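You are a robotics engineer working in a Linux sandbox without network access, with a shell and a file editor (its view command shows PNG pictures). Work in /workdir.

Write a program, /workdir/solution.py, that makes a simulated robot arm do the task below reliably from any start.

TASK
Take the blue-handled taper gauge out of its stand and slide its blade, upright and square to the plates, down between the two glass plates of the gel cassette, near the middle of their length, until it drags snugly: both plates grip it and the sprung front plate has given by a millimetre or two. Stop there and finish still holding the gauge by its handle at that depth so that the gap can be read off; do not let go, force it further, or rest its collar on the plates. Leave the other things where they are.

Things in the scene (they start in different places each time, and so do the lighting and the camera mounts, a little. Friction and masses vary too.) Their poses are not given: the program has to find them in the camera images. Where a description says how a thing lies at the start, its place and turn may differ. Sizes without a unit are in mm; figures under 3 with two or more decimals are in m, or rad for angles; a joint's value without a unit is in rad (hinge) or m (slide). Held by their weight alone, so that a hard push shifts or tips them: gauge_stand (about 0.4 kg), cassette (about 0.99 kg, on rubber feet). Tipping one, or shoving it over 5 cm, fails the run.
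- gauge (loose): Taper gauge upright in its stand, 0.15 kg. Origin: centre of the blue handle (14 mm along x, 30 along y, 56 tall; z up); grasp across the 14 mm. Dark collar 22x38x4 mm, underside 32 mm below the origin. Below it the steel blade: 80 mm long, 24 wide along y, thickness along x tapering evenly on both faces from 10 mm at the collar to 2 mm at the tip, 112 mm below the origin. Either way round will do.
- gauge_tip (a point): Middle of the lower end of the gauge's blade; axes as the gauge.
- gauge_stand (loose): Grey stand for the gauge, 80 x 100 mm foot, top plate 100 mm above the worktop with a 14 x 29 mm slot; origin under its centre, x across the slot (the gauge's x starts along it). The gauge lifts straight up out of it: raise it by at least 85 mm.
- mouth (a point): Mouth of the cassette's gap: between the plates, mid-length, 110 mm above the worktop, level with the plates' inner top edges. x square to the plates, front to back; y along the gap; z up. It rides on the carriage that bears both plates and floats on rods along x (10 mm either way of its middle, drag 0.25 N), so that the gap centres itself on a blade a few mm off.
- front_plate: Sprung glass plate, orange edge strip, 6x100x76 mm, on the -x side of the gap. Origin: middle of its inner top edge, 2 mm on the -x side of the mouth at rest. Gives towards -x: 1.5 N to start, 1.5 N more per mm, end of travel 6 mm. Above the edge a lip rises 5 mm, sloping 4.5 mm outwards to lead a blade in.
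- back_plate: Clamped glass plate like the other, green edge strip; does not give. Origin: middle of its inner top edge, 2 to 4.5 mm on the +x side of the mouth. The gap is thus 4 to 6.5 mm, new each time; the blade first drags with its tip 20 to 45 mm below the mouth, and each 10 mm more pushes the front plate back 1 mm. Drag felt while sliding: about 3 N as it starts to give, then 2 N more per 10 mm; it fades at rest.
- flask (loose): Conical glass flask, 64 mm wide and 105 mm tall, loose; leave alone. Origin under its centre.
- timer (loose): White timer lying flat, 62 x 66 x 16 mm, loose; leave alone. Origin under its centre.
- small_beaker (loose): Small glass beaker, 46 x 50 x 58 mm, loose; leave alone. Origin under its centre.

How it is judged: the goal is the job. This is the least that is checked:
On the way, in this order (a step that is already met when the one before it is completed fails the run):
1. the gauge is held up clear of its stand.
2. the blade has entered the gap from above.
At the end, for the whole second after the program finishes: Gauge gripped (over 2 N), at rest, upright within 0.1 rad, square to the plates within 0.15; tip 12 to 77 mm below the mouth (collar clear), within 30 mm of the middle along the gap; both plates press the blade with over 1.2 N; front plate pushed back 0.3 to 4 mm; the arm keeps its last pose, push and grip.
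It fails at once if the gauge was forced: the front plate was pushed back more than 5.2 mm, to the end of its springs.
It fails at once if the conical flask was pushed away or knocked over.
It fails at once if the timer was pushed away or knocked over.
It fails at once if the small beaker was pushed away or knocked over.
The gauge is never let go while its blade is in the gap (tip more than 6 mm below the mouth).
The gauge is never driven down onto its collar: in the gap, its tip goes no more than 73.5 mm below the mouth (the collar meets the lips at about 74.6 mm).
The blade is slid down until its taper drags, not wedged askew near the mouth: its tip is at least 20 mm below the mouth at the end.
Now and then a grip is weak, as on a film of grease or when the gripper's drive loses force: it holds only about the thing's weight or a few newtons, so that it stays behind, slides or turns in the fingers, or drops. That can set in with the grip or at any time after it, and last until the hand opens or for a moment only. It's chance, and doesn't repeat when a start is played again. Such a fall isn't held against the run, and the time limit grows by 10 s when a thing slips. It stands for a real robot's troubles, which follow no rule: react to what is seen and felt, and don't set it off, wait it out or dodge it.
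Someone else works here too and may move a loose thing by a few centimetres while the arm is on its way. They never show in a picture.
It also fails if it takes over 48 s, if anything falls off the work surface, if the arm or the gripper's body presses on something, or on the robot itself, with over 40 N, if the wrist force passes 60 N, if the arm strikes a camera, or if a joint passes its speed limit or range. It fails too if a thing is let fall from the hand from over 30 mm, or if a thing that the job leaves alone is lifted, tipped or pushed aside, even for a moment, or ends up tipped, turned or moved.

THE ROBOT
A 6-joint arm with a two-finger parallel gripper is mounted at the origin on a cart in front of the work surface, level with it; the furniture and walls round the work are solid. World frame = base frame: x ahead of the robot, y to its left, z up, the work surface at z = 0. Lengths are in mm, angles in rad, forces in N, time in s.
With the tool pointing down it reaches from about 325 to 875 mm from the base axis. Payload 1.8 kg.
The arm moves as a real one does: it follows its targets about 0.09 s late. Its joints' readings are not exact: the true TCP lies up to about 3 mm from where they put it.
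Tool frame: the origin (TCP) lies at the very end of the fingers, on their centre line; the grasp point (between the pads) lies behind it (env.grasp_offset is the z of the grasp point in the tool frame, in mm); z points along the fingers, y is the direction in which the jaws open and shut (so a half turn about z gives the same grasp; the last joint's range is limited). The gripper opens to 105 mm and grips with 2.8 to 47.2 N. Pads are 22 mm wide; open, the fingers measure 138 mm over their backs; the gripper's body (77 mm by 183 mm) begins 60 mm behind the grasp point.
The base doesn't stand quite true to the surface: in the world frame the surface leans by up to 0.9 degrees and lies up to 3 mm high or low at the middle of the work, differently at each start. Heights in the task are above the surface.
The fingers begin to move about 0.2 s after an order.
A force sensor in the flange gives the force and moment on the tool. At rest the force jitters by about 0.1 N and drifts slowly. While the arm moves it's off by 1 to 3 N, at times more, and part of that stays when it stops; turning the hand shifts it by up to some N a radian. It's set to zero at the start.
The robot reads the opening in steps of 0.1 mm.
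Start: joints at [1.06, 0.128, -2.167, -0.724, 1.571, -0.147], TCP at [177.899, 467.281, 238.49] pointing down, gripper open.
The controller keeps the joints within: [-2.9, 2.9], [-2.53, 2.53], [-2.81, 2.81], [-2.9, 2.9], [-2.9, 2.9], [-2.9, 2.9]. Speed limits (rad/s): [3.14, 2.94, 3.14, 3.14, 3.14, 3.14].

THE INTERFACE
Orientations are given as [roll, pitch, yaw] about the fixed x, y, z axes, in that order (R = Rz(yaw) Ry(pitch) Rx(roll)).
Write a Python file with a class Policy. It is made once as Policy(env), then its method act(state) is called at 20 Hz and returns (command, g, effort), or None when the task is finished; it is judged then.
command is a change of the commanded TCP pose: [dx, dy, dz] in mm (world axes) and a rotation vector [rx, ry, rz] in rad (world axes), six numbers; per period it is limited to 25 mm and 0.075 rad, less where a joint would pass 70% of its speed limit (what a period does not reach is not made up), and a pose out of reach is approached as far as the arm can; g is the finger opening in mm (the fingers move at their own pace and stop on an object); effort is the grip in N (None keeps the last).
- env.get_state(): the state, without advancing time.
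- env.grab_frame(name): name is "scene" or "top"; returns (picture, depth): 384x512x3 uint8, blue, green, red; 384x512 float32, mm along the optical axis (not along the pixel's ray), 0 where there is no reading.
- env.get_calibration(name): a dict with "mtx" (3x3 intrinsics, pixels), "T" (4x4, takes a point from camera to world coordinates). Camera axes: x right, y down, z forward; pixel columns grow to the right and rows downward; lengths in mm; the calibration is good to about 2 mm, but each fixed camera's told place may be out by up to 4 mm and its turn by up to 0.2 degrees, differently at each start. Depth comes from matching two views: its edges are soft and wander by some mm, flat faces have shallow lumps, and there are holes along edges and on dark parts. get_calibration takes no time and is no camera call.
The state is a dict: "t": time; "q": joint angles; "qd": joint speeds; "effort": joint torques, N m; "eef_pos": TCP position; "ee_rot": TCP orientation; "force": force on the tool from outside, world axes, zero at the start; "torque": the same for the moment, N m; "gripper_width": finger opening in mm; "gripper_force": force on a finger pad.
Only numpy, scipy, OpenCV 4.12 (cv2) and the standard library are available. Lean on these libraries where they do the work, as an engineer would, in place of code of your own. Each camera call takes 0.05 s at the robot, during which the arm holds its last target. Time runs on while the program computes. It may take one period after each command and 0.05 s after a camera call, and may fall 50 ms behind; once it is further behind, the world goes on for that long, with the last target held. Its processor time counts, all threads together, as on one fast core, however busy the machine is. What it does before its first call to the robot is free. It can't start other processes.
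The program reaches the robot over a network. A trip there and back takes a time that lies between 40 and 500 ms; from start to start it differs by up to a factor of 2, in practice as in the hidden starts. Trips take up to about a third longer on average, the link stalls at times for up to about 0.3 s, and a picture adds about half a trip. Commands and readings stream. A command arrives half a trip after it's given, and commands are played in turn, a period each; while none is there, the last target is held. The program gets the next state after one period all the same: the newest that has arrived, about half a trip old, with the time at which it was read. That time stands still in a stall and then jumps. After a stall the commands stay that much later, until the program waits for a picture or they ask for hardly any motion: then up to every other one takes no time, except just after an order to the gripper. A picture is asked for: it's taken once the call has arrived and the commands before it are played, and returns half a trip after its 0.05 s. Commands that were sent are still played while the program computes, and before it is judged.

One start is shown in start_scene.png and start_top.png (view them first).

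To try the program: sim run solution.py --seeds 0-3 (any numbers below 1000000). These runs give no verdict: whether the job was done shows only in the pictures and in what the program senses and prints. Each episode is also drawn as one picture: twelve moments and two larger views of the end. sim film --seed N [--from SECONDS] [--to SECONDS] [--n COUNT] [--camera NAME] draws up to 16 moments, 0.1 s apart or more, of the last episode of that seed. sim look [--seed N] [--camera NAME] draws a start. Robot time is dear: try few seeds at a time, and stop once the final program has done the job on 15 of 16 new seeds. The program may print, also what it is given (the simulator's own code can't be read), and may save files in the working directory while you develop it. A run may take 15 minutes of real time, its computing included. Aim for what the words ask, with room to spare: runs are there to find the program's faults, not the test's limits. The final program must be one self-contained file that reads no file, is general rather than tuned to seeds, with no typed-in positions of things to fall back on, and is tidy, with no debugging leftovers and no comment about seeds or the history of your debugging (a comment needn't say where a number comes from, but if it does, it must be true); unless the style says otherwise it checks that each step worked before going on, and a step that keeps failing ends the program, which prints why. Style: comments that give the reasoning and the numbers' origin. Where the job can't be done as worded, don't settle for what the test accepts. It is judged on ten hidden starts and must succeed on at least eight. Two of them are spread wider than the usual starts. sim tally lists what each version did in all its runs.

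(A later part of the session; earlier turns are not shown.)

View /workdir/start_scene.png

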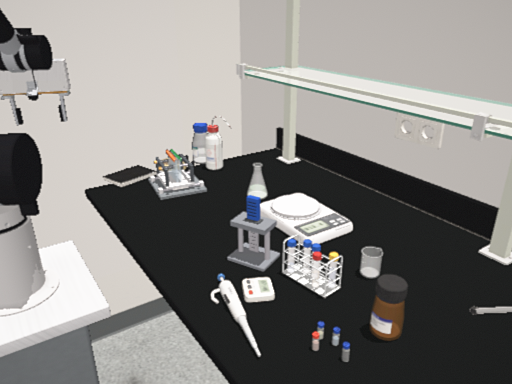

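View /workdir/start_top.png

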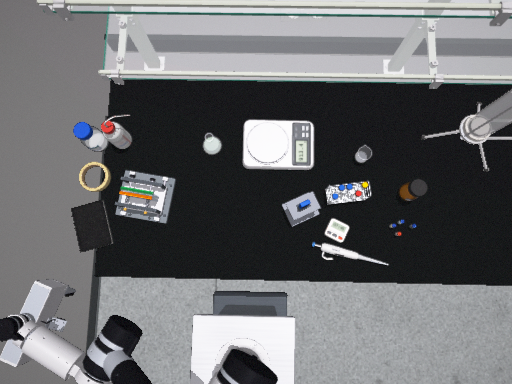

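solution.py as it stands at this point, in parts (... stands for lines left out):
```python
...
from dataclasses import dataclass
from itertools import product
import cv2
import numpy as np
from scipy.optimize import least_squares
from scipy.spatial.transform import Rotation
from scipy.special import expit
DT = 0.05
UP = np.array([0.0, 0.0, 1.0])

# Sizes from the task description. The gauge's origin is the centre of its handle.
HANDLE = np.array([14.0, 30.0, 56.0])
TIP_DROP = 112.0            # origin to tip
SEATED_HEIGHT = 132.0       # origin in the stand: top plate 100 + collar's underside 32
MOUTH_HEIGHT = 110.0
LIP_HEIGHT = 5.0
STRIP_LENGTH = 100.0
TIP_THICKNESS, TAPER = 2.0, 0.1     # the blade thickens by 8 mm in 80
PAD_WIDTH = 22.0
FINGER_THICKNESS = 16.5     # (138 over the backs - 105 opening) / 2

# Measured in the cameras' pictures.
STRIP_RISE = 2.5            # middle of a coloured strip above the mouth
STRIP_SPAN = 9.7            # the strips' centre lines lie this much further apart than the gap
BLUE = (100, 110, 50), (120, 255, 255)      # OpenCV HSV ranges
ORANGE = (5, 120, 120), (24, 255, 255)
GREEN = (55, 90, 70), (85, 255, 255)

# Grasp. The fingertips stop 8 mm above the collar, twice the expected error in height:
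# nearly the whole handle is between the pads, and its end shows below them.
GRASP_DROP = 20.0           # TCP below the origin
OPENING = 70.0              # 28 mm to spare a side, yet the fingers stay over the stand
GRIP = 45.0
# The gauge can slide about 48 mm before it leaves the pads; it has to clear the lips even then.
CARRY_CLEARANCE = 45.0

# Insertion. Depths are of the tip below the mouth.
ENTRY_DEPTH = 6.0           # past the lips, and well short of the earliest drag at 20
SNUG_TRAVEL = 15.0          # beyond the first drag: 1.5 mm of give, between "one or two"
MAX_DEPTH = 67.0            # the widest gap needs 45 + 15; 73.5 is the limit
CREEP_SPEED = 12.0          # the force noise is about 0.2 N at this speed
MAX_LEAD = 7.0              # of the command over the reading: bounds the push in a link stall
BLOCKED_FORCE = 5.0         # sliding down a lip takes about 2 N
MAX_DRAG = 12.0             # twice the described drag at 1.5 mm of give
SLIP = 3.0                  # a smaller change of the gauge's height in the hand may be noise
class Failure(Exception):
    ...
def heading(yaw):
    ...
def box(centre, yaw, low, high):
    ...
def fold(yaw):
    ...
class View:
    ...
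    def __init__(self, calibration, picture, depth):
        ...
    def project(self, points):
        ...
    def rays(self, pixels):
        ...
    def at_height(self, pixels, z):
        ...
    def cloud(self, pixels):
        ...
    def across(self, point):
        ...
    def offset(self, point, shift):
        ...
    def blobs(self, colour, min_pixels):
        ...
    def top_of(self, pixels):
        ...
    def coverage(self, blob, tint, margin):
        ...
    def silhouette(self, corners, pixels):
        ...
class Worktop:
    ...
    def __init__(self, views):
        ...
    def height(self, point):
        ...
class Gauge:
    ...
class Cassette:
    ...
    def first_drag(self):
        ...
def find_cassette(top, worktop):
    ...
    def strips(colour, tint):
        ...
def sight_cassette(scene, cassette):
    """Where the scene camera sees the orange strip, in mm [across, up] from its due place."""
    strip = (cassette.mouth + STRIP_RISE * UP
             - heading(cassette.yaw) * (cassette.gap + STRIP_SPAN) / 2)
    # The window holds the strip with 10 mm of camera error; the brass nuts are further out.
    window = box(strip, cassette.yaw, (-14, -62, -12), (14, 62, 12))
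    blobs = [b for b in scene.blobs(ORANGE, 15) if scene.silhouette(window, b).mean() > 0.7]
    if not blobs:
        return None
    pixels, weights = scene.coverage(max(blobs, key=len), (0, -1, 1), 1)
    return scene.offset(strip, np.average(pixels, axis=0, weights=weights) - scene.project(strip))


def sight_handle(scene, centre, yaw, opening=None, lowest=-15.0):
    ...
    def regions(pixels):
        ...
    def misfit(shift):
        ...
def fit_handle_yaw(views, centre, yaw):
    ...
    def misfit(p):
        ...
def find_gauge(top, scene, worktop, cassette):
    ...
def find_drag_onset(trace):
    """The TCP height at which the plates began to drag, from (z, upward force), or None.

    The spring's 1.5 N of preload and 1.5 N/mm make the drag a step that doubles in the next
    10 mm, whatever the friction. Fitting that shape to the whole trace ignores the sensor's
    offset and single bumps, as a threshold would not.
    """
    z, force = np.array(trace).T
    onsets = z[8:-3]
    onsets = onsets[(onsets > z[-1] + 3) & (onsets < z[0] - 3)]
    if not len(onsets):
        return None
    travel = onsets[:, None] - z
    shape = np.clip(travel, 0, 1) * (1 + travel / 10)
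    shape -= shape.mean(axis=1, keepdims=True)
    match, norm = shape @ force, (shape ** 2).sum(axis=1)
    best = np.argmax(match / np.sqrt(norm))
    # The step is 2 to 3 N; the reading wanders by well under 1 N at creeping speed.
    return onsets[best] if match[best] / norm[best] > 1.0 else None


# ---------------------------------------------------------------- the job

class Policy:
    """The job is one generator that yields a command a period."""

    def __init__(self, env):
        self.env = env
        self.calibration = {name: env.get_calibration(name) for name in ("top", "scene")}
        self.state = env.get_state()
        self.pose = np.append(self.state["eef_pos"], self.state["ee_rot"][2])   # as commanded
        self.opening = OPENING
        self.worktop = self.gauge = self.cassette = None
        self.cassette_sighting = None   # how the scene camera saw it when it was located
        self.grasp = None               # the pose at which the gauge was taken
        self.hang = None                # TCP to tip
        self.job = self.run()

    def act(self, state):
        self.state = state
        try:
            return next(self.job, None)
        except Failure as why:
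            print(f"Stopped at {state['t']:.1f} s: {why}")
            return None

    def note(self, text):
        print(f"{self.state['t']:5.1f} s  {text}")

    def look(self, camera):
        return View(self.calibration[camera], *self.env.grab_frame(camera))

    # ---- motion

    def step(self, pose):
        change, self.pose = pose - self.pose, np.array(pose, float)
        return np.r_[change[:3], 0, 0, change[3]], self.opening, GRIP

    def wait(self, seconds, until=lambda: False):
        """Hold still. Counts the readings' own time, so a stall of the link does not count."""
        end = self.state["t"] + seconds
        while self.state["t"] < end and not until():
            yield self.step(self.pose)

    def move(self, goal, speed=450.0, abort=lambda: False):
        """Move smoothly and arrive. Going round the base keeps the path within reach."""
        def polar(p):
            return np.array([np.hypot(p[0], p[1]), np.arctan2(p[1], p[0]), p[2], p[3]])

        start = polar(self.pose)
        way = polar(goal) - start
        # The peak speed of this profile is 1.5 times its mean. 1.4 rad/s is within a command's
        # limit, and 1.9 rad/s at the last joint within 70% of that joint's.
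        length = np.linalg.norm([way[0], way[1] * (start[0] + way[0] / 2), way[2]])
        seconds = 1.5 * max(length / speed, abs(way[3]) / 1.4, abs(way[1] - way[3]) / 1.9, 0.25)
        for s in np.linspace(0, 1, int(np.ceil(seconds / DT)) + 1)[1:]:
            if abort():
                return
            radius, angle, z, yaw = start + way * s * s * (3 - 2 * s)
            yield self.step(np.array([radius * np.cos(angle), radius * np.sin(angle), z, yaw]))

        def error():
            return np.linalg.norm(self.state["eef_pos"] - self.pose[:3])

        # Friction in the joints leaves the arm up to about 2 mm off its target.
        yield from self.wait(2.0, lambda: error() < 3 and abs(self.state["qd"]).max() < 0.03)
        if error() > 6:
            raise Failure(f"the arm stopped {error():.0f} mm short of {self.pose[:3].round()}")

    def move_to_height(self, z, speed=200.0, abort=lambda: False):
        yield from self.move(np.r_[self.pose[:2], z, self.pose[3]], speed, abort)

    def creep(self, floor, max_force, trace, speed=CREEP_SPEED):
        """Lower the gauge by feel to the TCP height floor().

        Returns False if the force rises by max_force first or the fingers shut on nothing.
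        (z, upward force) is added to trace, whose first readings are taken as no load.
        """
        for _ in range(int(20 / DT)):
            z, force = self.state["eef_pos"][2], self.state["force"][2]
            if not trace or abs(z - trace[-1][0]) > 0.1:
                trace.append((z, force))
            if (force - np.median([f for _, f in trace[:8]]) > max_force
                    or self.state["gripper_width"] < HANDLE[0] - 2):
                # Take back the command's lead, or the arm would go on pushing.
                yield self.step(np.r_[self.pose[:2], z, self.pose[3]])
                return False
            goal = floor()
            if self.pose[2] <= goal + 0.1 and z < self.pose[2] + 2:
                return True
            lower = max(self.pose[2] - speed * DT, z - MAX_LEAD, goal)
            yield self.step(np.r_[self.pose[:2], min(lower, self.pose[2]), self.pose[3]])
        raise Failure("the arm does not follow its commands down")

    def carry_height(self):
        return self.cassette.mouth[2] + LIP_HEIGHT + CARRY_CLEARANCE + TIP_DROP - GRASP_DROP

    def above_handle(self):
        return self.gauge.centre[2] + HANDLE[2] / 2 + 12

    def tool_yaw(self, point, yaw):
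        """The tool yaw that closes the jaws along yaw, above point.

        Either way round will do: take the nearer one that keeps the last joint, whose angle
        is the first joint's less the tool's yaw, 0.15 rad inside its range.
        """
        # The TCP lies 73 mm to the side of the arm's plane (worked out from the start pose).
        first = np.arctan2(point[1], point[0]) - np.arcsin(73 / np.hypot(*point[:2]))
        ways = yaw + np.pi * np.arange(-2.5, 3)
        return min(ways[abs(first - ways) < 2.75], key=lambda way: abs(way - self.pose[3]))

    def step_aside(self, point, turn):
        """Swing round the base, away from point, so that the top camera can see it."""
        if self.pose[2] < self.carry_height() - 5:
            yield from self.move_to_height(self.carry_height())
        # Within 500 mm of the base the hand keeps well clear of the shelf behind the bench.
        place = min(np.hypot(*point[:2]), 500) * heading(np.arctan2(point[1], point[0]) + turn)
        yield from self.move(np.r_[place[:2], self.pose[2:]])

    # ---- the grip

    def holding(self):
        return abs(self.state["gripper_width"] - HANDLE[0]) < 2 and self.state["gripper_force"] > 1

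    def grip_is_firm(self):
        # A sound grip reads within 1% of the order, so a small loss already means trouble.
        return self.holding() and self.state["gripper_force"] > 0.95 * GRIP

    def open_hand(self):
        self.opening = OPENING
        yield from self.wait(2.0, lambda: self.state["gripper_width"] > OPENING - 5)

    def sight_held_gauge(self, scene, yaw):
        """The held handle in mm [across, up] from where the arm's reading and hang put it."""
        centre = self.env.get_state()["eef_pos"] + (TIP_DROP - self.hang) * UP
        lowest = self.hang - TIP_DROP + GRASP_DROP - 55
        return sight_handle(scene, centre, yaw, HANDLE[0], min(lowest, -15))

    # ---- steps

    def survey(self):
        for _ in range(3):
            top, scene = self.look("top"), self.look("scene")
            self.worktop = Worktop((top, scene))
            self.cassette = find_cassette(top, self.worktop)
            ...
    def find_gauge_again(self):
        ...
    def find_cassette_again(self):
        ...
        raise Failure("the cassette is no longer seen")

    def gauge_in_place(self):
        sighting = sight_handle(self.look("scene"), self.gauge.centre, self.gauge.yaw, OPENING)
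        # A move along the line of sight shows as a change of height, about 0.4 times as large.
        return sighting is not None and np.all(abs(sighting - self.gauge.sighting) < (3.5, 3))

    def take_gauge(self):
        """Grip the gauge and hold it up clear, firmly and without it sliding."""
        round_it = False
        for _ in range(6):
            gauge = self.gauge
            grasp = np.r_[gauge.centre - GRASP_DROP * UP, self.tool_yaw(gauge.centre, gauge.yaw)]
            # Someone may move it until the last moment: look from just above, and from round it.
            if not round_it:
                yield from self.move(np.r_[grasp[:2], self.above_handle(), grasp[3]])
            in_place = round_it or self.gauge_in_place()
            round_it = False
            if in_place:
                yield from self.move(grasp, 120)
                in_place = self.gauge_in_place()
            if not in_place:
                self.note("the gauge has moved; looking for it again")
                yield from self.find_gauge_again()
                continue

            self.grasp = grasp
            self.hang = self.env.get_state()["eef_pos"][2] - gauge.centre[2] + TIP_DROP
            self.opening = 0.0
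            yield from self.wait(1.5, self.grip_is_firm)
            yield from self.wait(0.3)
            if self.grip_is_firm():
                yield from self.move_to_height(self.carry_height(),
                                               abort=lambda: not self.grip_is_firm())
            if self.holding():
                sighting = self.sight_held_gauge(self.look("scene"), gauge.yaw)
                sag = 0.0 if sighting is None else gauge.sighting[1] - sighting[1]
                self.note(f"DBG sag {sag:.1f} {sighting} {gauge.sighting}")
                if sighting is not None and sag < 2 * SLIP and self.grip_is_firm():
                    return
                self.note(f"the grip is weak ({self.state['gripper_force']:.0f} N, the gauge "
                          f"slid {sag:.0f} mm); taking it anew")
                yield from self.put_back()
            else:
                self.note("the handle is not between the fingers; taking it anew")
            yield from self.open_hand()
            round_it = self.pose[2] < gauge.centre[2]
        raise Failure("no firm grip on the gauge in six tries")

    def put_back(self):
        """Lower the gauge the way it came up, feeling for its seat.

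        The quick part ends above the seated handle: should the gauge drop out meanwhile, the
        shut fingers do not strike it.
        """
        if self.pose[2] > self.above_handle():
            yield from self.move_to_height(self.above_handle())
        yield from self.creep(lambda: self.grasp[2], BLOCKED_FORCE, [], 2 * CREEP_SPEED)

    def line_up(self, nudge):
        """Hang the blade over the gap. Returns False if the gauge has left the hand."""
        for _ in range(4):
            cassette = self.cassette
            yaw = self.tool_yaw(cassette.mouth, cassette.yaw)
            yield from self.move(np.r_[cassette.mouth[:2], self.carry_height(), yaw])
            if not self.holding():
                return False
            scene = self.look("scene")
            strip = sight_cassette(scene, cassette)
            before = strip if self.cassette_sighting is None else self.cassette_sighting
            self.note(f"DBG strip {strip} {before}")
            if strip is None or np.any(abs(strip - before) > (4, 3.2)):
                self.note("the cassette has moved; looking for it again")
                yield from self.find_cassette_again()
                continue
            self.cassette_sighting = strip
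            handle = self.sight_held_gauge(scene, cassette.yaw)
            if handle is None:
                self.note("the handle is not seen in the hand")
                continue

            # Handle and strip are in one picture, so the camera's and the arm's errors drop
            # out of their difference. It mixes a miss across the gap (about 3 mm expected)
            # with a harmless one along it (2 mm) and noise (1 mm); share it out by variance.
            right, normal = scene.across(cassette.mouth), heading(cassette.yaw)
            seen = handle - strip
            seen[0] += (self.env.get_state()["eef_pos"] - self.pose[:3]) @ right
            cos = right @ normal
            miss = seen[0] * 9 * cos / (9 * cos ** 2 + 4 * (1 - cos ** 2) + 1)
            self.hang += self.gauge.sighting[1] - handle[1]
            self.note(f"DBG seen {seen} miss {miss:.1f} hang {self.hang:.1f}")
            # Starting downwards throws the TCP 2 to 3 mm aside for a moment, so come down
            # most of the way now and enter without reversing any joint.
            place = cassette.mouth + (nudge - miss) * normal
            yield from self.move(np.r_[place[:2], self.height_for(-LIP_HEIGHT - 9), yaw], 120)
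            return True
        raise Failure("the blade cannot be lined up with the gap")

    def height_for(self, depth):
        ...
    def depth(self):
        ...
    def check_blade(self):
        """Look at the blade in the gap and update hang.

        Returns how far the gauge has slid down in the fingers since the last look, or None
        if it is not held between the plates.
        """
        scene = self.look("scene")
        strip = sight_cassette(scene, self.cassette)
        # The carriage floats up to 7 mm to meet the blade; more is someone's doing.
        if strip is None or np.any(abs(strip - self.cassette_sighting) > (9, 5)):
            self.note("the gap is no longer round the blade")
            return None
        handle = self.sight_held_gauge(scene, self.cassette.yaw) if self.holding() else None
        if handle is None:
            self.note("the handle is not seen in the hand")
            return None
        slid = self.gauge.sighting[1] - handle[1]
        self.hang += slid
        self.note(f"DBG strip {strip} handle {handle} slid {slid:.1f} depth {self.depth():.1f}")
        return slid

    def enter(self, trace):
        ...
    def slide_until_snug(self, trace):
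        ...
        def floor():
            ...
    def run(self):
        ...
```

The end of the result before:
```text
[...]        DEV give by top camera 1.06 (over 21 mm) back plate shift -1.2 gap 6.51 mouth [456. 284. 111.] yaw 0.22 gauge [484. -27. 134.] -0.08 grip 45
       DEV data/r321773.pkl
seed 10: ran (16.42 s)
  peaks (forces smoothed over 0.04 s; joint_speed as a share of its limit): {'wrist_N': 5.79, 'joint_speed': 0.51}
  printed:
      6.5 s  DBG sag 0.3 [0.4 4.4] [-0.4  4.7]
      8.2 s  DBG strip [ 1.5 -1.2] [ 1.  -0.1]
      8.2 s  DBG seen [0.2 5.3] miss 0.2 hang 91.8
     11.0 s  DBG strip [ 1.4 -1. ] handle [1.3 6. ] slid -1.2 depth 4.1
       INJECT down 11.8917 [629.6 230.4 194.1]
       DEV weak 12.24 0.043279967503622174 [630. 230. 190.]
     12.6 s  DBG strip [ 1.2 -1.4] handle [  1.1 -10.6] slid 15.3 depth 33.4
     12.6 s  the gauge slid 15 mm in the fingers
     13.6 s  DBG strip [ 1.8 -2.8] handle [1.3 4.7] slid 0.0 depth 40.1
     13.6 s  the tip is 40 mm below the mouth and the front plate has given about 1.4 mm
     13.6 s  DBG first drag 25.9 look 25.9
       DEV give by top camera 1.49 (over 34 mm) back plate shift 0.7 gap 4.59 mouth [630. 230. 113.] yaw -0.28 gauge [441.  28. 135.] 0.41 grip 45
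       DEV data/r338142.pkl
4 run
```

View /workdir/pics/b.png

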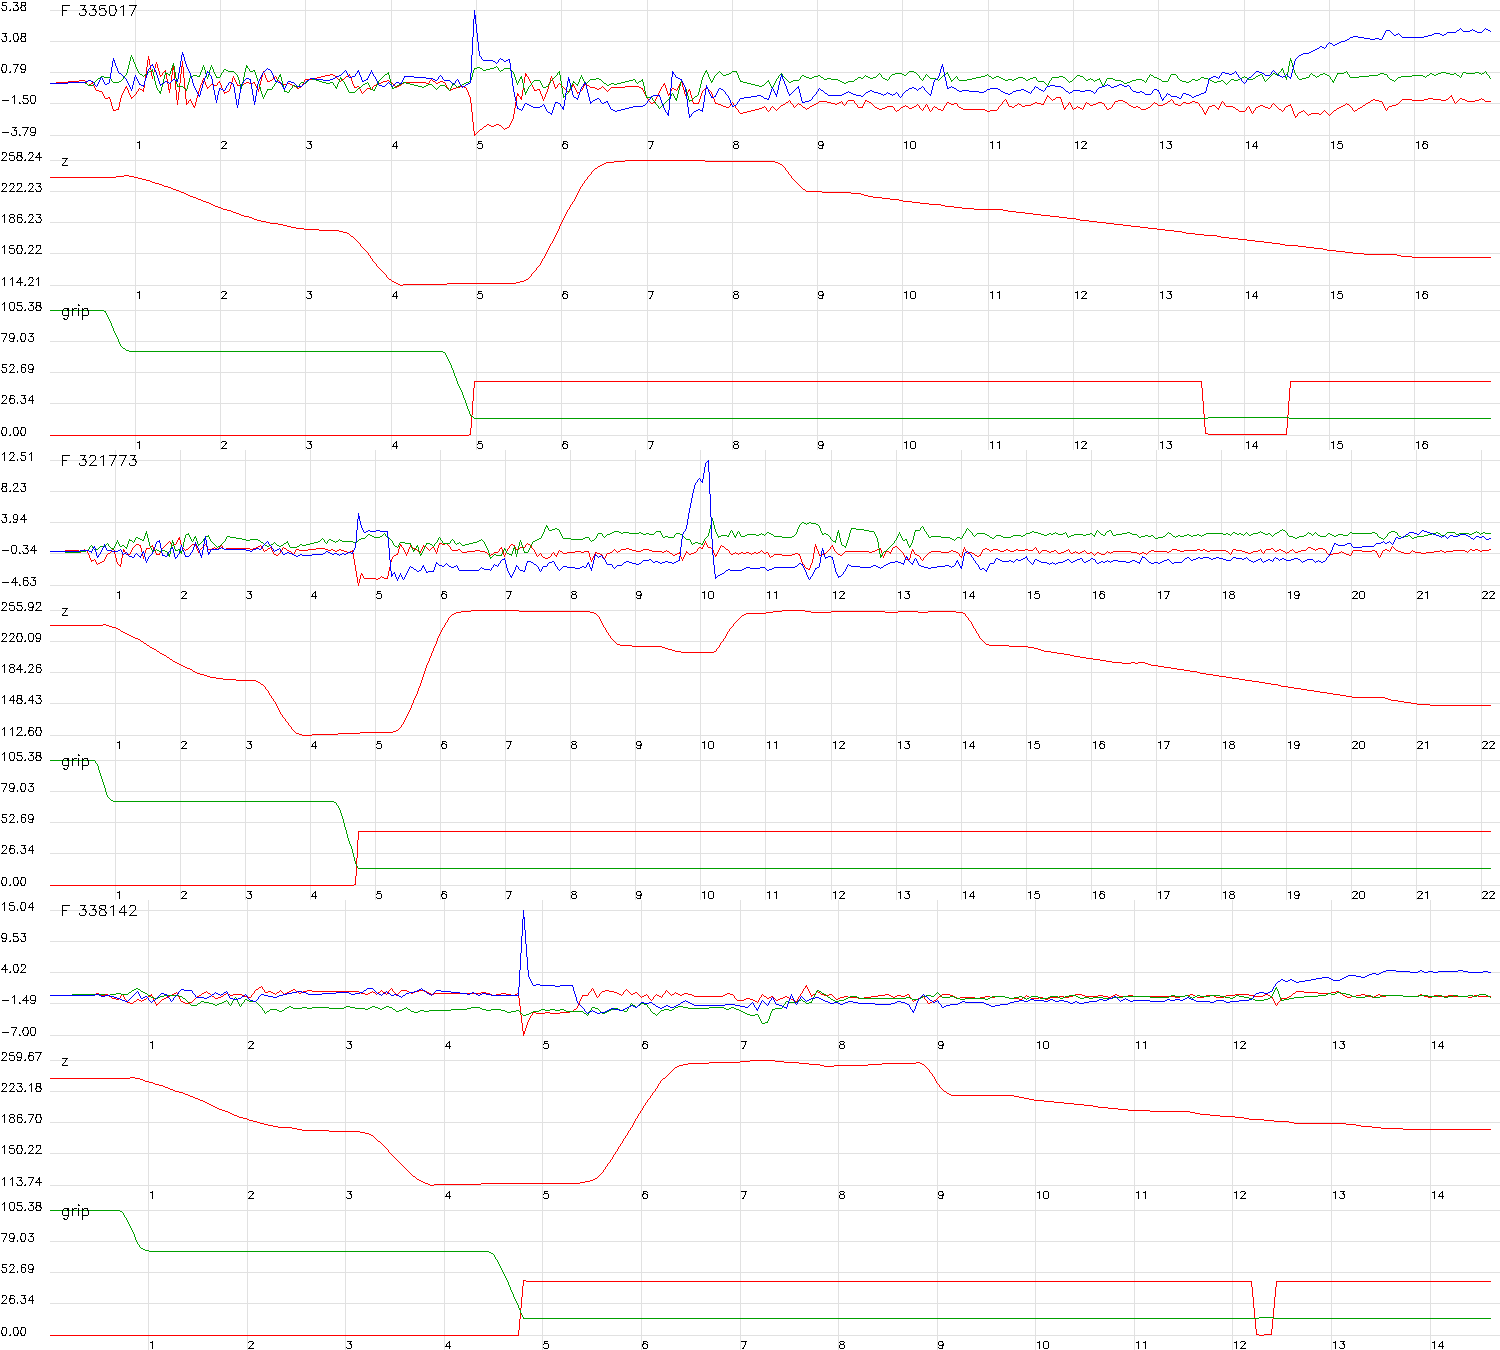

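```bash
cd /workdir; cat > e5.py <<'E'
exec(open('ed.py').read())
between('    def take_gauge','    def put_back','''    def reach_gauge(self):
        """Put the open fingers round the handle. False if the gauge is not where it was.

        Someone may move it until the last moment, so look from just above and from round it.
        """
        gauge = self.gauge
        self.grasp = np.r_[gauge.centre - GRASP_DROP * UP, self.tool_yaw(gauge.centre, gauge.yaw)]
        if np.linalg.norm(self.pose - self.grasp) > 10:
            yield from self.move(np.r_[self.grasp[:2], self.above_handle(), self.grasp[3]])
            if not self.gauge_in_place():
                return False
        yield from self.move(self.grasp, 120)
        return self.gauge_in_place()

    def grip_and_lift(self):
        """Shut the hand and raise the gauge clear. False as soon as the grip proves weak."""
        self.hang = self.env.get_state()["eef_pos"][2] - self.gauge.centre[2] + TIP_DROP
        self.opening = 0.0
        yield from self.wait(1.5, self.holding)
        yield from self.wait(0.3)       # for the grip to build up and the gauge to square itself
        yield from self.move_to_height(self.carry_height(), abort=lambda: not self.grip_is_firm())
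        if not self.grip_is_firm():
            self.note(f"the grip is weak: {self.state['gripper_force']:.0f} N")
            return False
        # Grease need not show in the grip force. Seen from a new place, the handle's height is
        # about 2 mm less sure than usual, hence the wider limit.
        handle = self.sight_held_gauge(self.look("scene"), self.gauge.yaw)
        self.note(f"DBG lifted {handle} {self.gauge.sighting}")
        if handle is None or self.gauge.sighting[1] - handle[1] > 2 * SLIP:
            self.note("the gauge has slid in the fingers")
            return False
        return True

    def take_gauge(self):
        for _ in range(6):
            if not (yield from self.reach_gauge()):
                self.note("the gauge has moved; looking for it again")
                yield from self.find_gauge_again()
            elif (yield from self.grip_and_lift()):
                return
            else:
                yield from self.put_back()
                yield from self.open_hand()
        raise Failure("no firm grip on the gauge in six tries")

''')
rep("OPENING = 70.0              # 28 mm to spare a side, yet the fingers stay over the stand","OPENING = 80.0              # 33 mm to spare a side, should the stand be moved a little")
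open('solution.py','w').write(s)
E
python3 e5.py
cat > sw.py <<'E'

import pickle as _pk
np.set_printoptions(precision=1,suppress=True)
_B=Policy
class Policy(_B):
    def look(s,c):
        im,dep=s.env.grab_frame(c); s.FR.append((c,im,dep)); return View(s.calibration[c],im,dep)
    def run(s):
        s.FR=[]
        try: s.survey()
        finally: _pk.dump(dict(fr=s.FR,cal=s.calibration),open('data/s%d.pkl'%int(s.calibration['top']['T'][0,3]*1000),'wb'))
        c,g=s.cassette,s.gauge
        print('R',len(s.FR),c.mouth.round(),'%.2f %.2f'%(c.yaw,c.gap),s.cassette_sighting,g.centre.round(),'%.2f'%g.yaw,g.sighting)
        return
        yield
E
cat solution.py sw.py > devs.py; sim run devs.py --seeds 100-139 | grep -E "R |Stop|rror|Trace"
```

```text
    R 2 [441. 203. 109.] -0.37 5.42 [3.6 3.3] [ 538. -164.  131.] -0.38 [-1.3  6. ]
    R 2 [485. 283. 104.] 0.07 6.35 [-2.9 -3.6] [ 453. -126.  128.] -0.29 [-2.1  2.6]
    R 2 [523. 251. 114.] -0.16 5.44 [-5.  -5.7] [526.  33. 134.] -0.27 [-1.8 -4.3]
    R 2 [496. 204. 108.] 0.29 4.26 [  0.2 -11.3] [ 501. -111.  130.] -0.08 [ 0.9 -7.5]
    R 2 [543. 302. 110.] -0.30 6.04 [ 4.2 -5.7] [452. -51. 131.] 0.29 [ 1.4 -1.2]
    R 2 [445. 200. 115.] 0.00 4.31 [-4.2 -4.1] [ 530. -161.  136.] -0.34 [-0.8 -0.8]
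    R 2 [468. 227. 115.] -0.03 4.42 [-1.4 -0.1] [480. -75. 134.] -0.56 [0.3 3. ]
    R 2 [491. 129. 109.] 0.19 4.40 [-2.1 -4.8] [431. -61. 132.] 0.28 [-0.8 -0.8]
    R 2 [518. 108. 113.] -0.12 4.16 [-3.7 -3.9] [ 504. -151.  134.] 0.06 [-2.3 -0.9]
    R 2 [603. 185. 107.] -0.13 4.62 [-1.5  0.7] [ 482. -128.  133.] 0.47 [-2.2  6.2]
    R 2 [547. 284. 112.] 0.00 6.59 [ 6.3 -5.1] [409. -96. 131.] -0.07 [ 2.5 -0.3]
    R 2 [463. 236. 110.] 0.12 4.70 [-2.8 -0.2] [414. -84. 134.] -0.30 [-0.7  4.7]
    R 2 [533. 208. 109.] -0.39 5.20 [ 1.9 -9.2] [451. -53. 131.] 0.19 [ 0.6 -5.1]
    R 2 [567. 274. 113.] 0.08 6.73 [-9.3 -2.6] [ 519. -145.  133.] 0.15 [-5.   1.6]
    R 2 [514. 116. 109.] 0.16 5.65 [0.2 2. ] [ 457. -118.  132.] -0.42 [-0.1  7.1]
    R 2 [569. 166. 108.] 0.25 4.35 [ 0.8 -4.2] [435. -94. 132.] -0.18 [0.8 0.2]
    R 2 [592. 295. 113.] 0.35 6.06 [-1.8 -4.4] [517. -19. 134.] -0.02 [-0.9 -0.4]
    R 2 [436. 273. 115.] -0.11 4.86 [-0.4 -8.9] [422.  17. 134.] 0.07 [-0.2 -3.2]
    R 2 [557. 211. 110.] -0.23 4.27 [-6.2 -8.6] [425.  10. 130.] 0.27 [-3.  -4.5]
    R 2 [558. 248. 114.] -0.29 4.12 [-2.2 -5.4] [426. -97. 134.] 0.47 [-1.1 -3.3]
    R 2 [480.  66. 107.] 0.13 5.30 [-1.6 -2.3] [ 463. -164.  132.] 0.13 [-1.2  1.8]
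    R 2 [482. 112. 112.] 0.06 6.24 [-1.4 -1. ] [ 438. -103.  133.] -0.45 [-1.1  3.4]
    R 2 [511. 116. 109.] -0.23 5.34 [0.7 0.5] [ 507. -160.  132.] 0.36 [-1.1  2.9]
    R 2 [527. 142. 114.] -0.25 6.33 [-1.2 -2.1] [456. -40. 135.] 0.28 [-1. -1.]
    R 2 [466. 273. 114.] 0.19 6.43 [-7.6 -0.8] [552.   5. 133.] -0.20 [-4.1  3.3]
    R 2 [488. 298. 112.] -0.26 5.99 [ 0.  -5.2] [446.  55. 133.] -0.35 [-0.1 -1.7]
    R 2 [403. 311. 107.] 0.38 4.48 [-2.6  2.3] [552.  65. 131.] -0.62 [-1.7  6.5]
    R 2 [475. 277. 109.] 0.33 5.85 [-2.2 -8.7] [429. -50. 130.] -0.51 [-1.1 -3.6]
    R 2 [400. 235. 111.] -0.07 5.46 [-0.1 -4.1] [ 527. -139.  130.] -0.13 [-1.3  0.7]
    R 2 [400. 158. 111.] 0.32 6.31 [-1.3 -4.1] [ 488. -136.  132.] -0.22 [-1.2  1.1]
    R 2 [528. 146. 114.] -0.07 5.11 [-3.9 -5. ] [442. -42. 134.] -0.51 [-2.8 -1.1]
    R 2 [434. 236. 112.] -0.28 6.61 [-0.8 -3.7] [418. -57. 133.] 0.36 [-1.   0.1]
    R 2 [399. 209. 110.] 0.31 5.82 [-5.3  1.1] [475. -80. 133.] -0.19 [-2.5  5. ]
    R 2 [501. 170. 111.] 0.06 4.72 [-0.8 -1.8] [ 484. -112.  134.] 0.14 [-0.7  2.5]
    R 2 [543. 222. 112.] 0.22 6.27 [-2.8 -6.7] [468. -14. 133.] -0.24 [-1.4 -2.1]
    R 2 [443. 195. 106.] 0.39 4.89 [-0.2 -2.5] [538.  -8. 130.] 0.07 [-0.8  1.5]
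    R 2 [461. 173. 111.] -0.10 5.14 [-2.4 -6.2] [530. -72. 132.] 0.25 [-1.3 -3.2]
    R 2 [438. 153. 108.] 0.10 5.10 [ 1.1 -5.1] [455. -79. 130.] -0.02 [ 0.9 -1.6]
    R 2 [505. 193. 108.] 0.35 5.76 [-5.4 -4.4] [ 467. -109.  132.] 0.15 [-3.4 -0.6]
    R 2 [433. 140. 113.] -0.34 4.09 [-2.2 -0.4] [466. -73. 134.] 0.27 [-1.6  2.2]
```

```bash
cd /workdir; cat > e6.py <<'E'
exec(open('ed.py').read())
s=''.join(l for l in s.splitlines(True) if 'DBG' not in l)
rep('''LIP_HEIGHT = 5.0
''','''LIP_HEIGHT = 5.0
STRIP_RISE = LIP_HEIGHT / 2     # the coloured lips, seen from above, over the mouth
''')
rep('''STRIP_RISE = 2.5            # middle of a coloured strip above the mouth
STRIP_SPAN = 9.7 ''','''STRIP_SPAN = 9.9 ''')
between('    strip = (cassette.mouth + STRIP_RISE','    blobs = [b','''    # From the side the strip's outer face shows too, so its middle is about level with the mouth.
    strip = cassette.mouth - heading(cassette.yaw) * (cassette.gap + STRIP_SPAN) / 2
    # The window allows for the two cameras' errors and the carriage's float.
    window = box(strip, cassette.yaw, (-22, -65, -18), (22, 65, 15))
''')
rep('''            self.hang += self.gauge.sighting[1] - handle[1]''','''            self.update_hang(handle)''')
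rep('''        slid = self.gauge.sighting[1] - handle[1]
        self.hang += slid
        return slid
''','''        return self.update_hang(handle)
''')
rep('''    # ---- steps
''','''    def update_hang(self, handle):
        """Take in a sighting of the held handle; returns how far it has slid down.

        The sighting of the standing gauge holds the camera's error in height.
        """
        slid = self.gauge.sighting[1] - handle[1]
        self.hang += slid
        return slid

    # ---- steps
''')
rep("self.gauge.sighting[1] - handle[1] > 2 * SLIP","self.update_hang(handle) > 2 * SLIP")
rep('''            seen = handle - strip
            seen[0] += (self.env.get_state()["eef_pos"] - self.pose[:3]) @ right
''','''            seen = handle[0] - strip[0] + (self.env.get_state()["eef_pos"] - self.pose[:3]) @ right
''')
rep("miss = seen[0] *","miss = seen *")
open('solution.py','w').write(s)
E
python3 e6.py; sed -n '330,700p' solution.py; awk 'length>100' solution.py
cat > inj.py <<'E'

_Dev=Policy
class Policy(_Dev):
    def survey(s):
        super().survey()
        if s.gauge.yaw>.4: s.gauge.centre=s.gauge.centre+[8,18,0]; print('INJECT stand offset')
E
cat solution.py devtail.py inj.py > devi.py; sim run devi.py --seeds 103,109,120,126 | grep -v drawn
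```

```text
            continue
        if in_stand:
            yaw = fit_handle_yaw((top, scene), centre, yaw)
        sighting = sight_handle(scene, centre, yaw)
        if sighting is None:
            continue
        # The cameras err independently and about equally: split their difference.
        trust = np.array([0.5, 0.0 if in_stand else 1.0])
        centre = centre + (trust * sighting) @ [scene.across(centre), UP]
        return Gauge(centre, yaw, (1 - trust) * sighting)
    return None


def find_drag_onset(trace):
    """The TCP height at which the plates began to drag, from (z, upward force), or None.

    The spring's 1.5 N of preload and 1.5 N/mm make the drag a step that doubles in the next
    10 mm, whatever the friction. Fitting that shape to the whole trace ignores the sensor's
    offset and single bumps, as a threshold would not.
    """
    z, force = np.array(trace).T
    onsets = z[8:-3]
    onsets = onsets[(onsets > z[-1] + 3) & (onsets < z[0] - 3)]
    if not len(onsets):
        return None
    travel = onsets[:, None] - z
    shape = np.clip(travel, 0, 1) * (1 + travel / 10)
    shape -= shape.mean(axis=1, keepdims=True)
    match, norm = shape @ force, (shape ** 2).sum(axis=1)
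    best = np.argmax(match / np.sqrt(norm))
    # The step is 2 to 3 N; the reading wanders by well under 1 N at creeping speed.
    return onsets[best] if match[best] / norm[best] > 1.0 else None


# ---------------------------------------------------------------- the job

class Policy:
    """The job is one generator that yields a command a period."""

    def __init__(self, env):
        self.env = env
        self.calibration = {name: env.get_calibration(name) for name in ("top", "scene")}
        self.state = env.get_state()
        self.pose = np.append(self.state["eef_pos"], self.state["ee_rot"][2])   # as commanded
        self.opening = OPENING
        self.worktop = self.gauge = self.cassette = None
        self.cassette_sighting = None   # how the scene camera saw it when it was located
        self.grasp = None               # the pose at which the gauge was taken
        self.hang = None                # TCP to tip
        self.job = self.run()

    def act(self, state):
        self.state = state
        try:
            return next(self.job, None)
        except Failure as why:
            print(f"Stopped at {state['t']:.1f} s: {why}")
            return None

    def note(self, text):
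        print(f"{self.state['t']:5.1f} s  {text}")

    def look(self, camera):
        return View(self.calibration[camera], *self.env.grab_frame(camera))

    # ---- motion

    def step(self, pose):
        change, self.pose = pose - self.pose, np.array(pose, float)
        return np.r_[change[:3], 0, 0, change[3]], self.opening, GRIP

    def wait(self, seconds, until=lambda: False):
        """Hold still. Counts the readings' own time, so a stall of the link does not count."""
        end = self.state["t"] + seconds
        while self.state["t"] < end and not until():
            yield self.step(self.pose)

    def move(self, goal, speed=450.0, abort=lambda: False):
        """Move smoothly and arrive. Going round the base keeps the path within reach."""
        def polar(p):
            return np.array([np.hypot(p[0], p[1]), np.arctan2(p[1], p[0]), p[2], p[3]])

        start = polar(self.pose)
        way = polar(goal) - start
        # The peak speed of this profile is 1.5 times its mean. 1.4 rad/s is within a command's
        # limit, and 1.9 rad/s at the last joint within 70% of that joint's.
        length = np.linalg.norm([way[0], way[1] * (start[0] + way[0] / 2), way[2]])
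        seconds = 1.5 * max(length / speed, abs(way[3]) / 1.4, abs(way[1] - way[3]) / 1.9, 0.25)
        for s in np.linspace(0, 1, int(np.ceil(seconds / DT)) + 1)[1:]:
            if abort():
                return
            radius, angle, z, yaw = start + way * s * s * (3 - 2 * s)
            yield self.step(np.array([radius * np.cos(angle), radius * np.sin(angle), z, yaw]))

        def error():
            return np.linalg.norm(self.state["eef_pos"] - self.pose[:3])

        # Friction in the joints leaves the arm up to about 2 mm off its target.
        yield from self.wait(2.0, lambda: error() < 3 and abs(self.state["qd"]).max() < 0.03)
        if error() > 6:
            raise Failure(f"the arm stopped {error():.0f} mm short of {self.pose[:3].round()}")

    def move_to_height(self, z, speed=200.0, abort=lambda: False):
        yield from self.move(np.r_[self.pose[:2], z, self.pose[3]], speed, abort)

    def creep(self, floor, max_force, trace, speed=CREEP_SPEED):
        """Lower the gauge by feel to the TCP height floor().

        Returns False if the force rises by max_force first or the fingers shut on nothing.
        (z, upward force) is added to trace, whose first readings are taken as no load.
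        """
        for _ in range(int(20 / DT)):
            z, force = self.state["eef_pos"][2], self.state["force"][2]
            if not trace or abs(z - trace[-1][0]) > 0.1:
                trace.append((z, force))
            if (force - np.median([f for _, f in trace[:8]]) > max_force
                    or self.state["gripper_width"] < HANDLE[0] - 2):
                # Take back the command's lead, or the arm would go on pushing.
                yield self.step(np.r_[self.pose[:2], z, self.pose[3]])
                return False
            goal = floor()
            if self.pose[2] <= goal + 0.1 and z < self.pose[2] + 2:
                return True
            lower = max(self.pose[2] - speed * DT, z - MAX_LEAD, goal)
            yield self.step(np.r_[self.pose[:2], min(lower, self.pose[2]), self.pose[3]])
        raise Failure("the arm does not follow its commands down")

    def carry_height(self):
        return self.cassette.mouth[2] + LIP_HEIGHT + CARRY_CLEARANCE + TIP_DROP - GRASP_DROP

    def above_handle(self):
        return self.gauge.centre[2] + HANDLE[2] / 2 + 12

    def tool_yaw(self, point, yaw):
        """The tool yaw that closes the jaws along yaw, above point.

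        Either way round will do: take the nearer one that keeps the last joint, whose angle
        is the first joint's less the tool's yaw, 0.15 rad inside its range.
        """
        # The TCP lies 73 mm to the side of the arm's plane (worked out from the start pose).
        first = np.arctan2(point[1], point[0]) - np.arcsin(73 / np.hypot(*point[:2]))
        ways = yaw + np.pi * np.arange(-2.5, 3)
        return min(ways[abs(first - ways) < 2.75], key=lambda way: abs(way - self.pose[3]))

    def step_aside(self, point, turn):
        """Swing round the base, away from point, so that the top camera can see it."""
        if self.pose[2] < self.carry_height() - 5:
            yield from self.move_to_height(self.carry_height())
        # Within 500 mm of the base the hand keeps well clear of the shelf behind the bench.
        place = min(np.hypot(*point[:2]), 500) * heading(np.arctan2(point[1], point[0]) + turn)
        yield from self.move(np.r_[place[:2], self.pose[2:]])

    # ---- the grip

    def holding(self):
        return abs(self.state["gripper_width"] - HANDLE[0]) < 2 and self.state["gripper_force"] > 1

    def grip_is_firm(self):
        # A sound grip reads within 1% of the order, so a small loss already means trouble.
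        return self.holding() and self.state["gripper_force"] > 0.95 * GRIP

    def open_hand(self):
        self.opening = OPENING
        yield from self.wait(2.0, lambda: self.state["gripper_width"] > OPENING - 5)

    def sight_held_gauge(self, scene, yaw):
        """The held handle in mm [across, up] from where the arm's reading and hang put it."""
        centre = self.env.get_state()["eef_pos"] + (TIP_DROP - self.hang) * UP
        lowest = self.hang - TIP_DROP + GRASP_DROP - 55
        return sight_handle(scene, centre, yaw, HANDLE[0], min(lowest, -15))

    def update_hang(self, handle):
        """Take in a sighting of the held handle; returns how far it has slid down.

        The sighting of the standing gauge holds the camera's error in height.
        """
        slid = self.gauge.sighting[1] - handle[1]
        self.hang += slid
        return slid

    # ---- steps

    def survey(self):
        for _ in range(3):
            top, scene = self.look("top"), self.look("scene")
            self.worktop = Worktop((top, scene))
            self.cassette = find_cassette(top, self.worktop)
            self.gauge = self.cassette and find_gauge(top, scene, self.worktop, self.cassette)
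            if self.gauge:
                self.cassette_sighting = sight_cassette(scene, self.cassette)
                return
        raise Failure(f"the {'gauge' if self.cassette else 'cassette'} is not seen")

    def find_gauge_again(self):
        for turn in (0.45, -0.55):
            yield from self.step_aside(self.gauge.centre, turn)
            top = self.look("top")
            self.cassette = find_cassette(top, self.worktop) or self.cassette
            gauge = find_gauge(top, self.look("scene"), self.worktop, self.cassette)
            if gauge:
                self.gauge = gauge
                return
        raise Failure("the gauge is not standing anywhere; it cannot be taken if it has toppled")

    def find_cassette_again(self):
        for turn in (-0.4, 0.5):
            yield from self.step_aside(self.cassette.mouth, turn)
            cassette = find_cassette(self.look("top"), self.worktop)
            if cassette:
                # The hand may be in the scene camera's way here; that view is taken later.
                self.cassette, self.cassette_sighting = cassette, None
                return
        raise Failure("the cassette is no longer seen")

    def gauge_in_place(self):
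        sighting = sight_handle(self.look("scene"), self.gauge.centre, self.gauge.yaw, OPENING)
        # A move along the line of sight shows as a change of height, about 0.4 times as large.
        return sighting is not None and np.all(abs(sighting - self.gauge.sighting) < (3.5, 3))

    def reach_gauge(self):
        """Put the open fingers round the handle. False if the gauge is not where it was.

        Someone may move it until the last moment, so look from just above and from round it.
        """
        gauge = self.gauge
        self.grasp = np.r_[gauge.centre - GRASP_DROP * UP, self.tool_yaw(gauge.centre, gauge.yaw)]
        if np.linalg.norm(self.pose - self.grasp) > 10:
            yield from self.move(np.r_[self.grasp[:2], self.above_handle(), self.grasp[3]])
            if not self.gauge_in_place():
                return False
        yield from self.move(self.grasp, 120)
        return self.gauge_in_place()

    def grip_and_lift(self):
        """Shut the hand and raise the gauge clear. False as soon as the grip proves weak."""
        self.hang = self.env.get_state()["eef_pos"][2] - self.gauge.centre[2] + TIP_DROP
        self.opening = 0.0
        yield from self.wait(1.5, self.holding)
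        yield from self.wait(0.3)       # for the grip to build up and the gauge to square itself
        yield from self.move_to_height(self.carry_height(), abort=lambda: not self.grip_is_firm())
        if not self.grip_is_firm():
            self.note(f"the grip is weak: {self.state['gripper_force']:.0f} N")
            return False
        # Grease need not show in the grip force. Seen from a new place, the handle's height is
        # about 2 mm less sure than usual, hence the wider limit.
        handle = self.sight_held_gauge(self.look("scene"), self.gauge.yaw)
        if handle is None or self.update_hang(handle) > 2 * SLIP:
            self.note("the gauge has slid in the fingers")
            return False
        return True

    def take_gauge(self):
        for _ in range(6):
            if not (yield from self.reach_gauge()):
                self.note("the gauge has moved; looking for it again")
                yield from self.find_gauge_again()
            elif (yield from self.grip_and_lift()):
                return
            else:
                yield from self.put_back()
                yield from self.open_hand()
        raise Failure("no firm grip on the gauge in six tries")

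    def put_back(self):
        """Lower the gauge the way it came up, feeling for its seat.

        The quick part ends above the seated handle: should the gauge drop out meanwhile, the
        shut fingers do not strike it.
        """
        if self.pose[2] > self.above_handle():
            yield from self.move_to_height(self.above_handle())
        yield from self.creep(lambda: self.grasp[2], BLOCKED_FORCE, [], 2 * CREEP_SPEED)

    def line_up(self, nudge):
        """Hang the blade over the gap. Returns False if the gauge has left the hand."""
        for _ in range(4):
            cassette = self.cassette
            yaw = self.tool_yaw(cassette.mouth, cassette.yaw)
            yield from self.move(np.r_[cassette.mouth[:2], self.carry_height(), yaw])
            if not self.holding():
                return False
            scene = self.look("scene")
            strip = sight_cassette(scene, cassette)
            before = strip if self.cassette_sighting is None else self.cassette_sighting
            if strip is None or np.any(abs(strip - before) > (4, 3.2)):
                self.note("the cassette has moved; looking for it again")
                yield from self.find_cassette_again()
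                continue
            self.cassette_sighting = strip
            handle = self.sight_held_gauge(scene, cassette.yaw)
            if handle is None:
                self.note("the handle is not seen in the hand")
                continue

            # Handle and strip are in one picture, so the camera's and the arm's errors drop
            # out of their difference. It mixes a miss across the gap (about 3 mm expected)
            # with a harmless one along it (2 mm) and noise (1 mm); share it out by variance.
            right, normal = scene.across(cassette.mouth), heading(cassette.yaw)
            seen = handle[0] - strip[0] + (self.env.get_state()["eef_pos"] - self.pose[:3]) @ right
            cos = right @ normal
            miss = seen * 9 * cos / (9 * cos ** 2 + 4 * (1 - cos ** 2) + 1)
            self.update_hang(handle)
            # Starting downwards throws the TCP 2 to 3 mm aside for a moment, so come down
            # most of the way now and enter without reversing any joint.
            place = cassette.mouth + (nudge - miss) * normal
            yield from self.move(np.r_[place[:2], self.height_for(-LIP_HEIGHT - 9), yaw], 120)
            return True
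        raise Failure("the blade cannot be lined up with the gap")

    def height_for(self, depth):
        """The TCP height that puts the tip at depth."""
        return self.cassette.mouth[2] - depth + self.hang

    def depth(self):
        return self.height_for(0) - self.env.get_state()["eef_pos"][2]

    def check_blade(self):
        """Look at the blade in the gap and update hang.

        Returns how far the gauge has slid down in the fingers since the last look, or None
        if it is not held between the plates.
        """
        scene = self.look("scene")
        strip = sight_cassette(scene, self.cassette)
        # The carriage floats up to 7 mm to meet the blade; more is someone's doing.
        if strip is None or np.any(abs(strip - self.cassette_sighting) > (9, 5)):
            self.note("the gap is no longer round the blade")
            return None
        handle = self.sight_held_gauge(scene, self.cassette.yaw) if self.holding() else None
        if handle is None:
            self.note("the handle is not seen in the hand")
            return None
        return self.update_hang(handle)

    def enter(self, trace):
        """Lower the tip past the lips. True if it is then between the plates."""
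        if not (yield from self.creep(lambda: self.height_for(ENTRY_DEPTH), BLOCKED_FORCE, trace)):
            self.note(f"the tip is blocked at a depth of {self.depth():.0f} mm")
            return False
        return self.check_blade() is not None

    def slide_until_snug(self, trace):
        """Go on until the plates have dragged for SNUG_TRAVEL. True if that is confirmed."""
        def floor():
            if first_drag is not None:
                return self.height_for(min(first_drag + SNUG_TRAVEL, MAX_DEPTH))
            # Pause for a look soon after the drag begins: had the gauge slid down unnoticed,
            # the full travel would drive it onto its collar.
            onset = find_drag_onset(trace)
            return max(self.height_for(MAX_DEPTH), -np.inf if onset is None else onset - 6)

        first_drag, slipped = None, False
        for _ in range(8):
            if self.pose[2] < floor():
                yield from self.move_to_height(floor(), 2 * CREEP_SPEED)
            elif not (yield from self.creep(floor, MAX_DRAG, trace)):
                self.note("the blade is blocked" if self.holding() else "the grip is lost")
                return False
            slid = self.check_blade()
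            if slid is None:
                return False
            if abs(slid) > SLIP:
                self.note(f"the gauge slid {abs(slid):.0f} mm in the fingers")
                slipped = True

            if slipped:
                # What was felt may have been the pads sliding, so go by the gap's look. The
                # hand must stay shut here; at worst the fingertips push on the collar.
                first_drag = self.cassette.first_drag
            else:
                onset = find_drag_onset(trace)
seed 103: ran (19.52 s, 0.05 s of it while the program computed)
  peaks (forces smoothed over 0.04 s; joint_speed as a share of its limit): {'wrist_N': 2.67, 'joint_speed': 0.33}; upsets: ['cassette was moved 18 mm at 1.6 s']
  printed:
      8.3 s  the cassette has moved; looking for it again
     16.8 s  the tip is 34 mm below the mouth and the front plate has given about 1.4 mm
       DEV give by top camera 1.42 (over 24 mm) back plate shift -0.2 gap 4.07 mouth [496. 186. 108.] yaw 0.29 gauge [ 501. -111.  130.] -0.08 grip 45
       DEV data/r311788.pkl
seed 109: ran (24.49 s)
  peaks (forces smoothed over 0.04 s; joint_speed as a share of its limit): {'wrist_N': 4.37, 'joint_speed': 0.49}
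  printed:
    INJECT stand offset
      3.1 s  the gauge has moved; looking for it again
       DEV weak 9.99 6.590270474553108 [ 482. -128.  114.]
     10.0 s  the grip is weak: 4 N
     21.7 s  the tip is 38 mm below the mouth and the front plate has given about 1.4 mm
       DEV give by top camera 1.64 (over 26 mm) back plate shift -0.4 gap 4.42 mouth [603. 185. 107.] yaw -0.13 gauge [ 482. -128.  133.] 0.47 grip 45
       DEV data/r305832.pkl
seed 120: ran (17.39 s)
  peaks (forces smoothed over 0.04 s; joint_speed as a share of its limit): {'wrist_N': 3.77, 'joint_speed': 0.37}
  printed:
     14.7 s  the tip is 47 mm below the mouth and the front plate has given about 1.4 mm
       DEV data/r344239.pkl
seed 126: ran (18.45 s)
  peaks (forces smoothed over 0.04 s; joint_speed as a share of its limit): {'wrist_N': 3.63, 'joint_speed': 0.27}; upsets: ['cassette was moved 18 mm at 1.3 s']
  printed:
      7.6 s  the cassette has moved; looking for it again
     15.8 s  the tip is 37 mm below the mouth and the front plate has given about 1.4 mm
       DEV give by top camera 1.17 (over 26 mm) back plate shift -3.1 gap 4.28 mouth [404. 329. 106.] yaw 0.38 gauge [552.  65. 131.] -0.62 grip 45
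       DEV data/r339677.pkl
4 run
```

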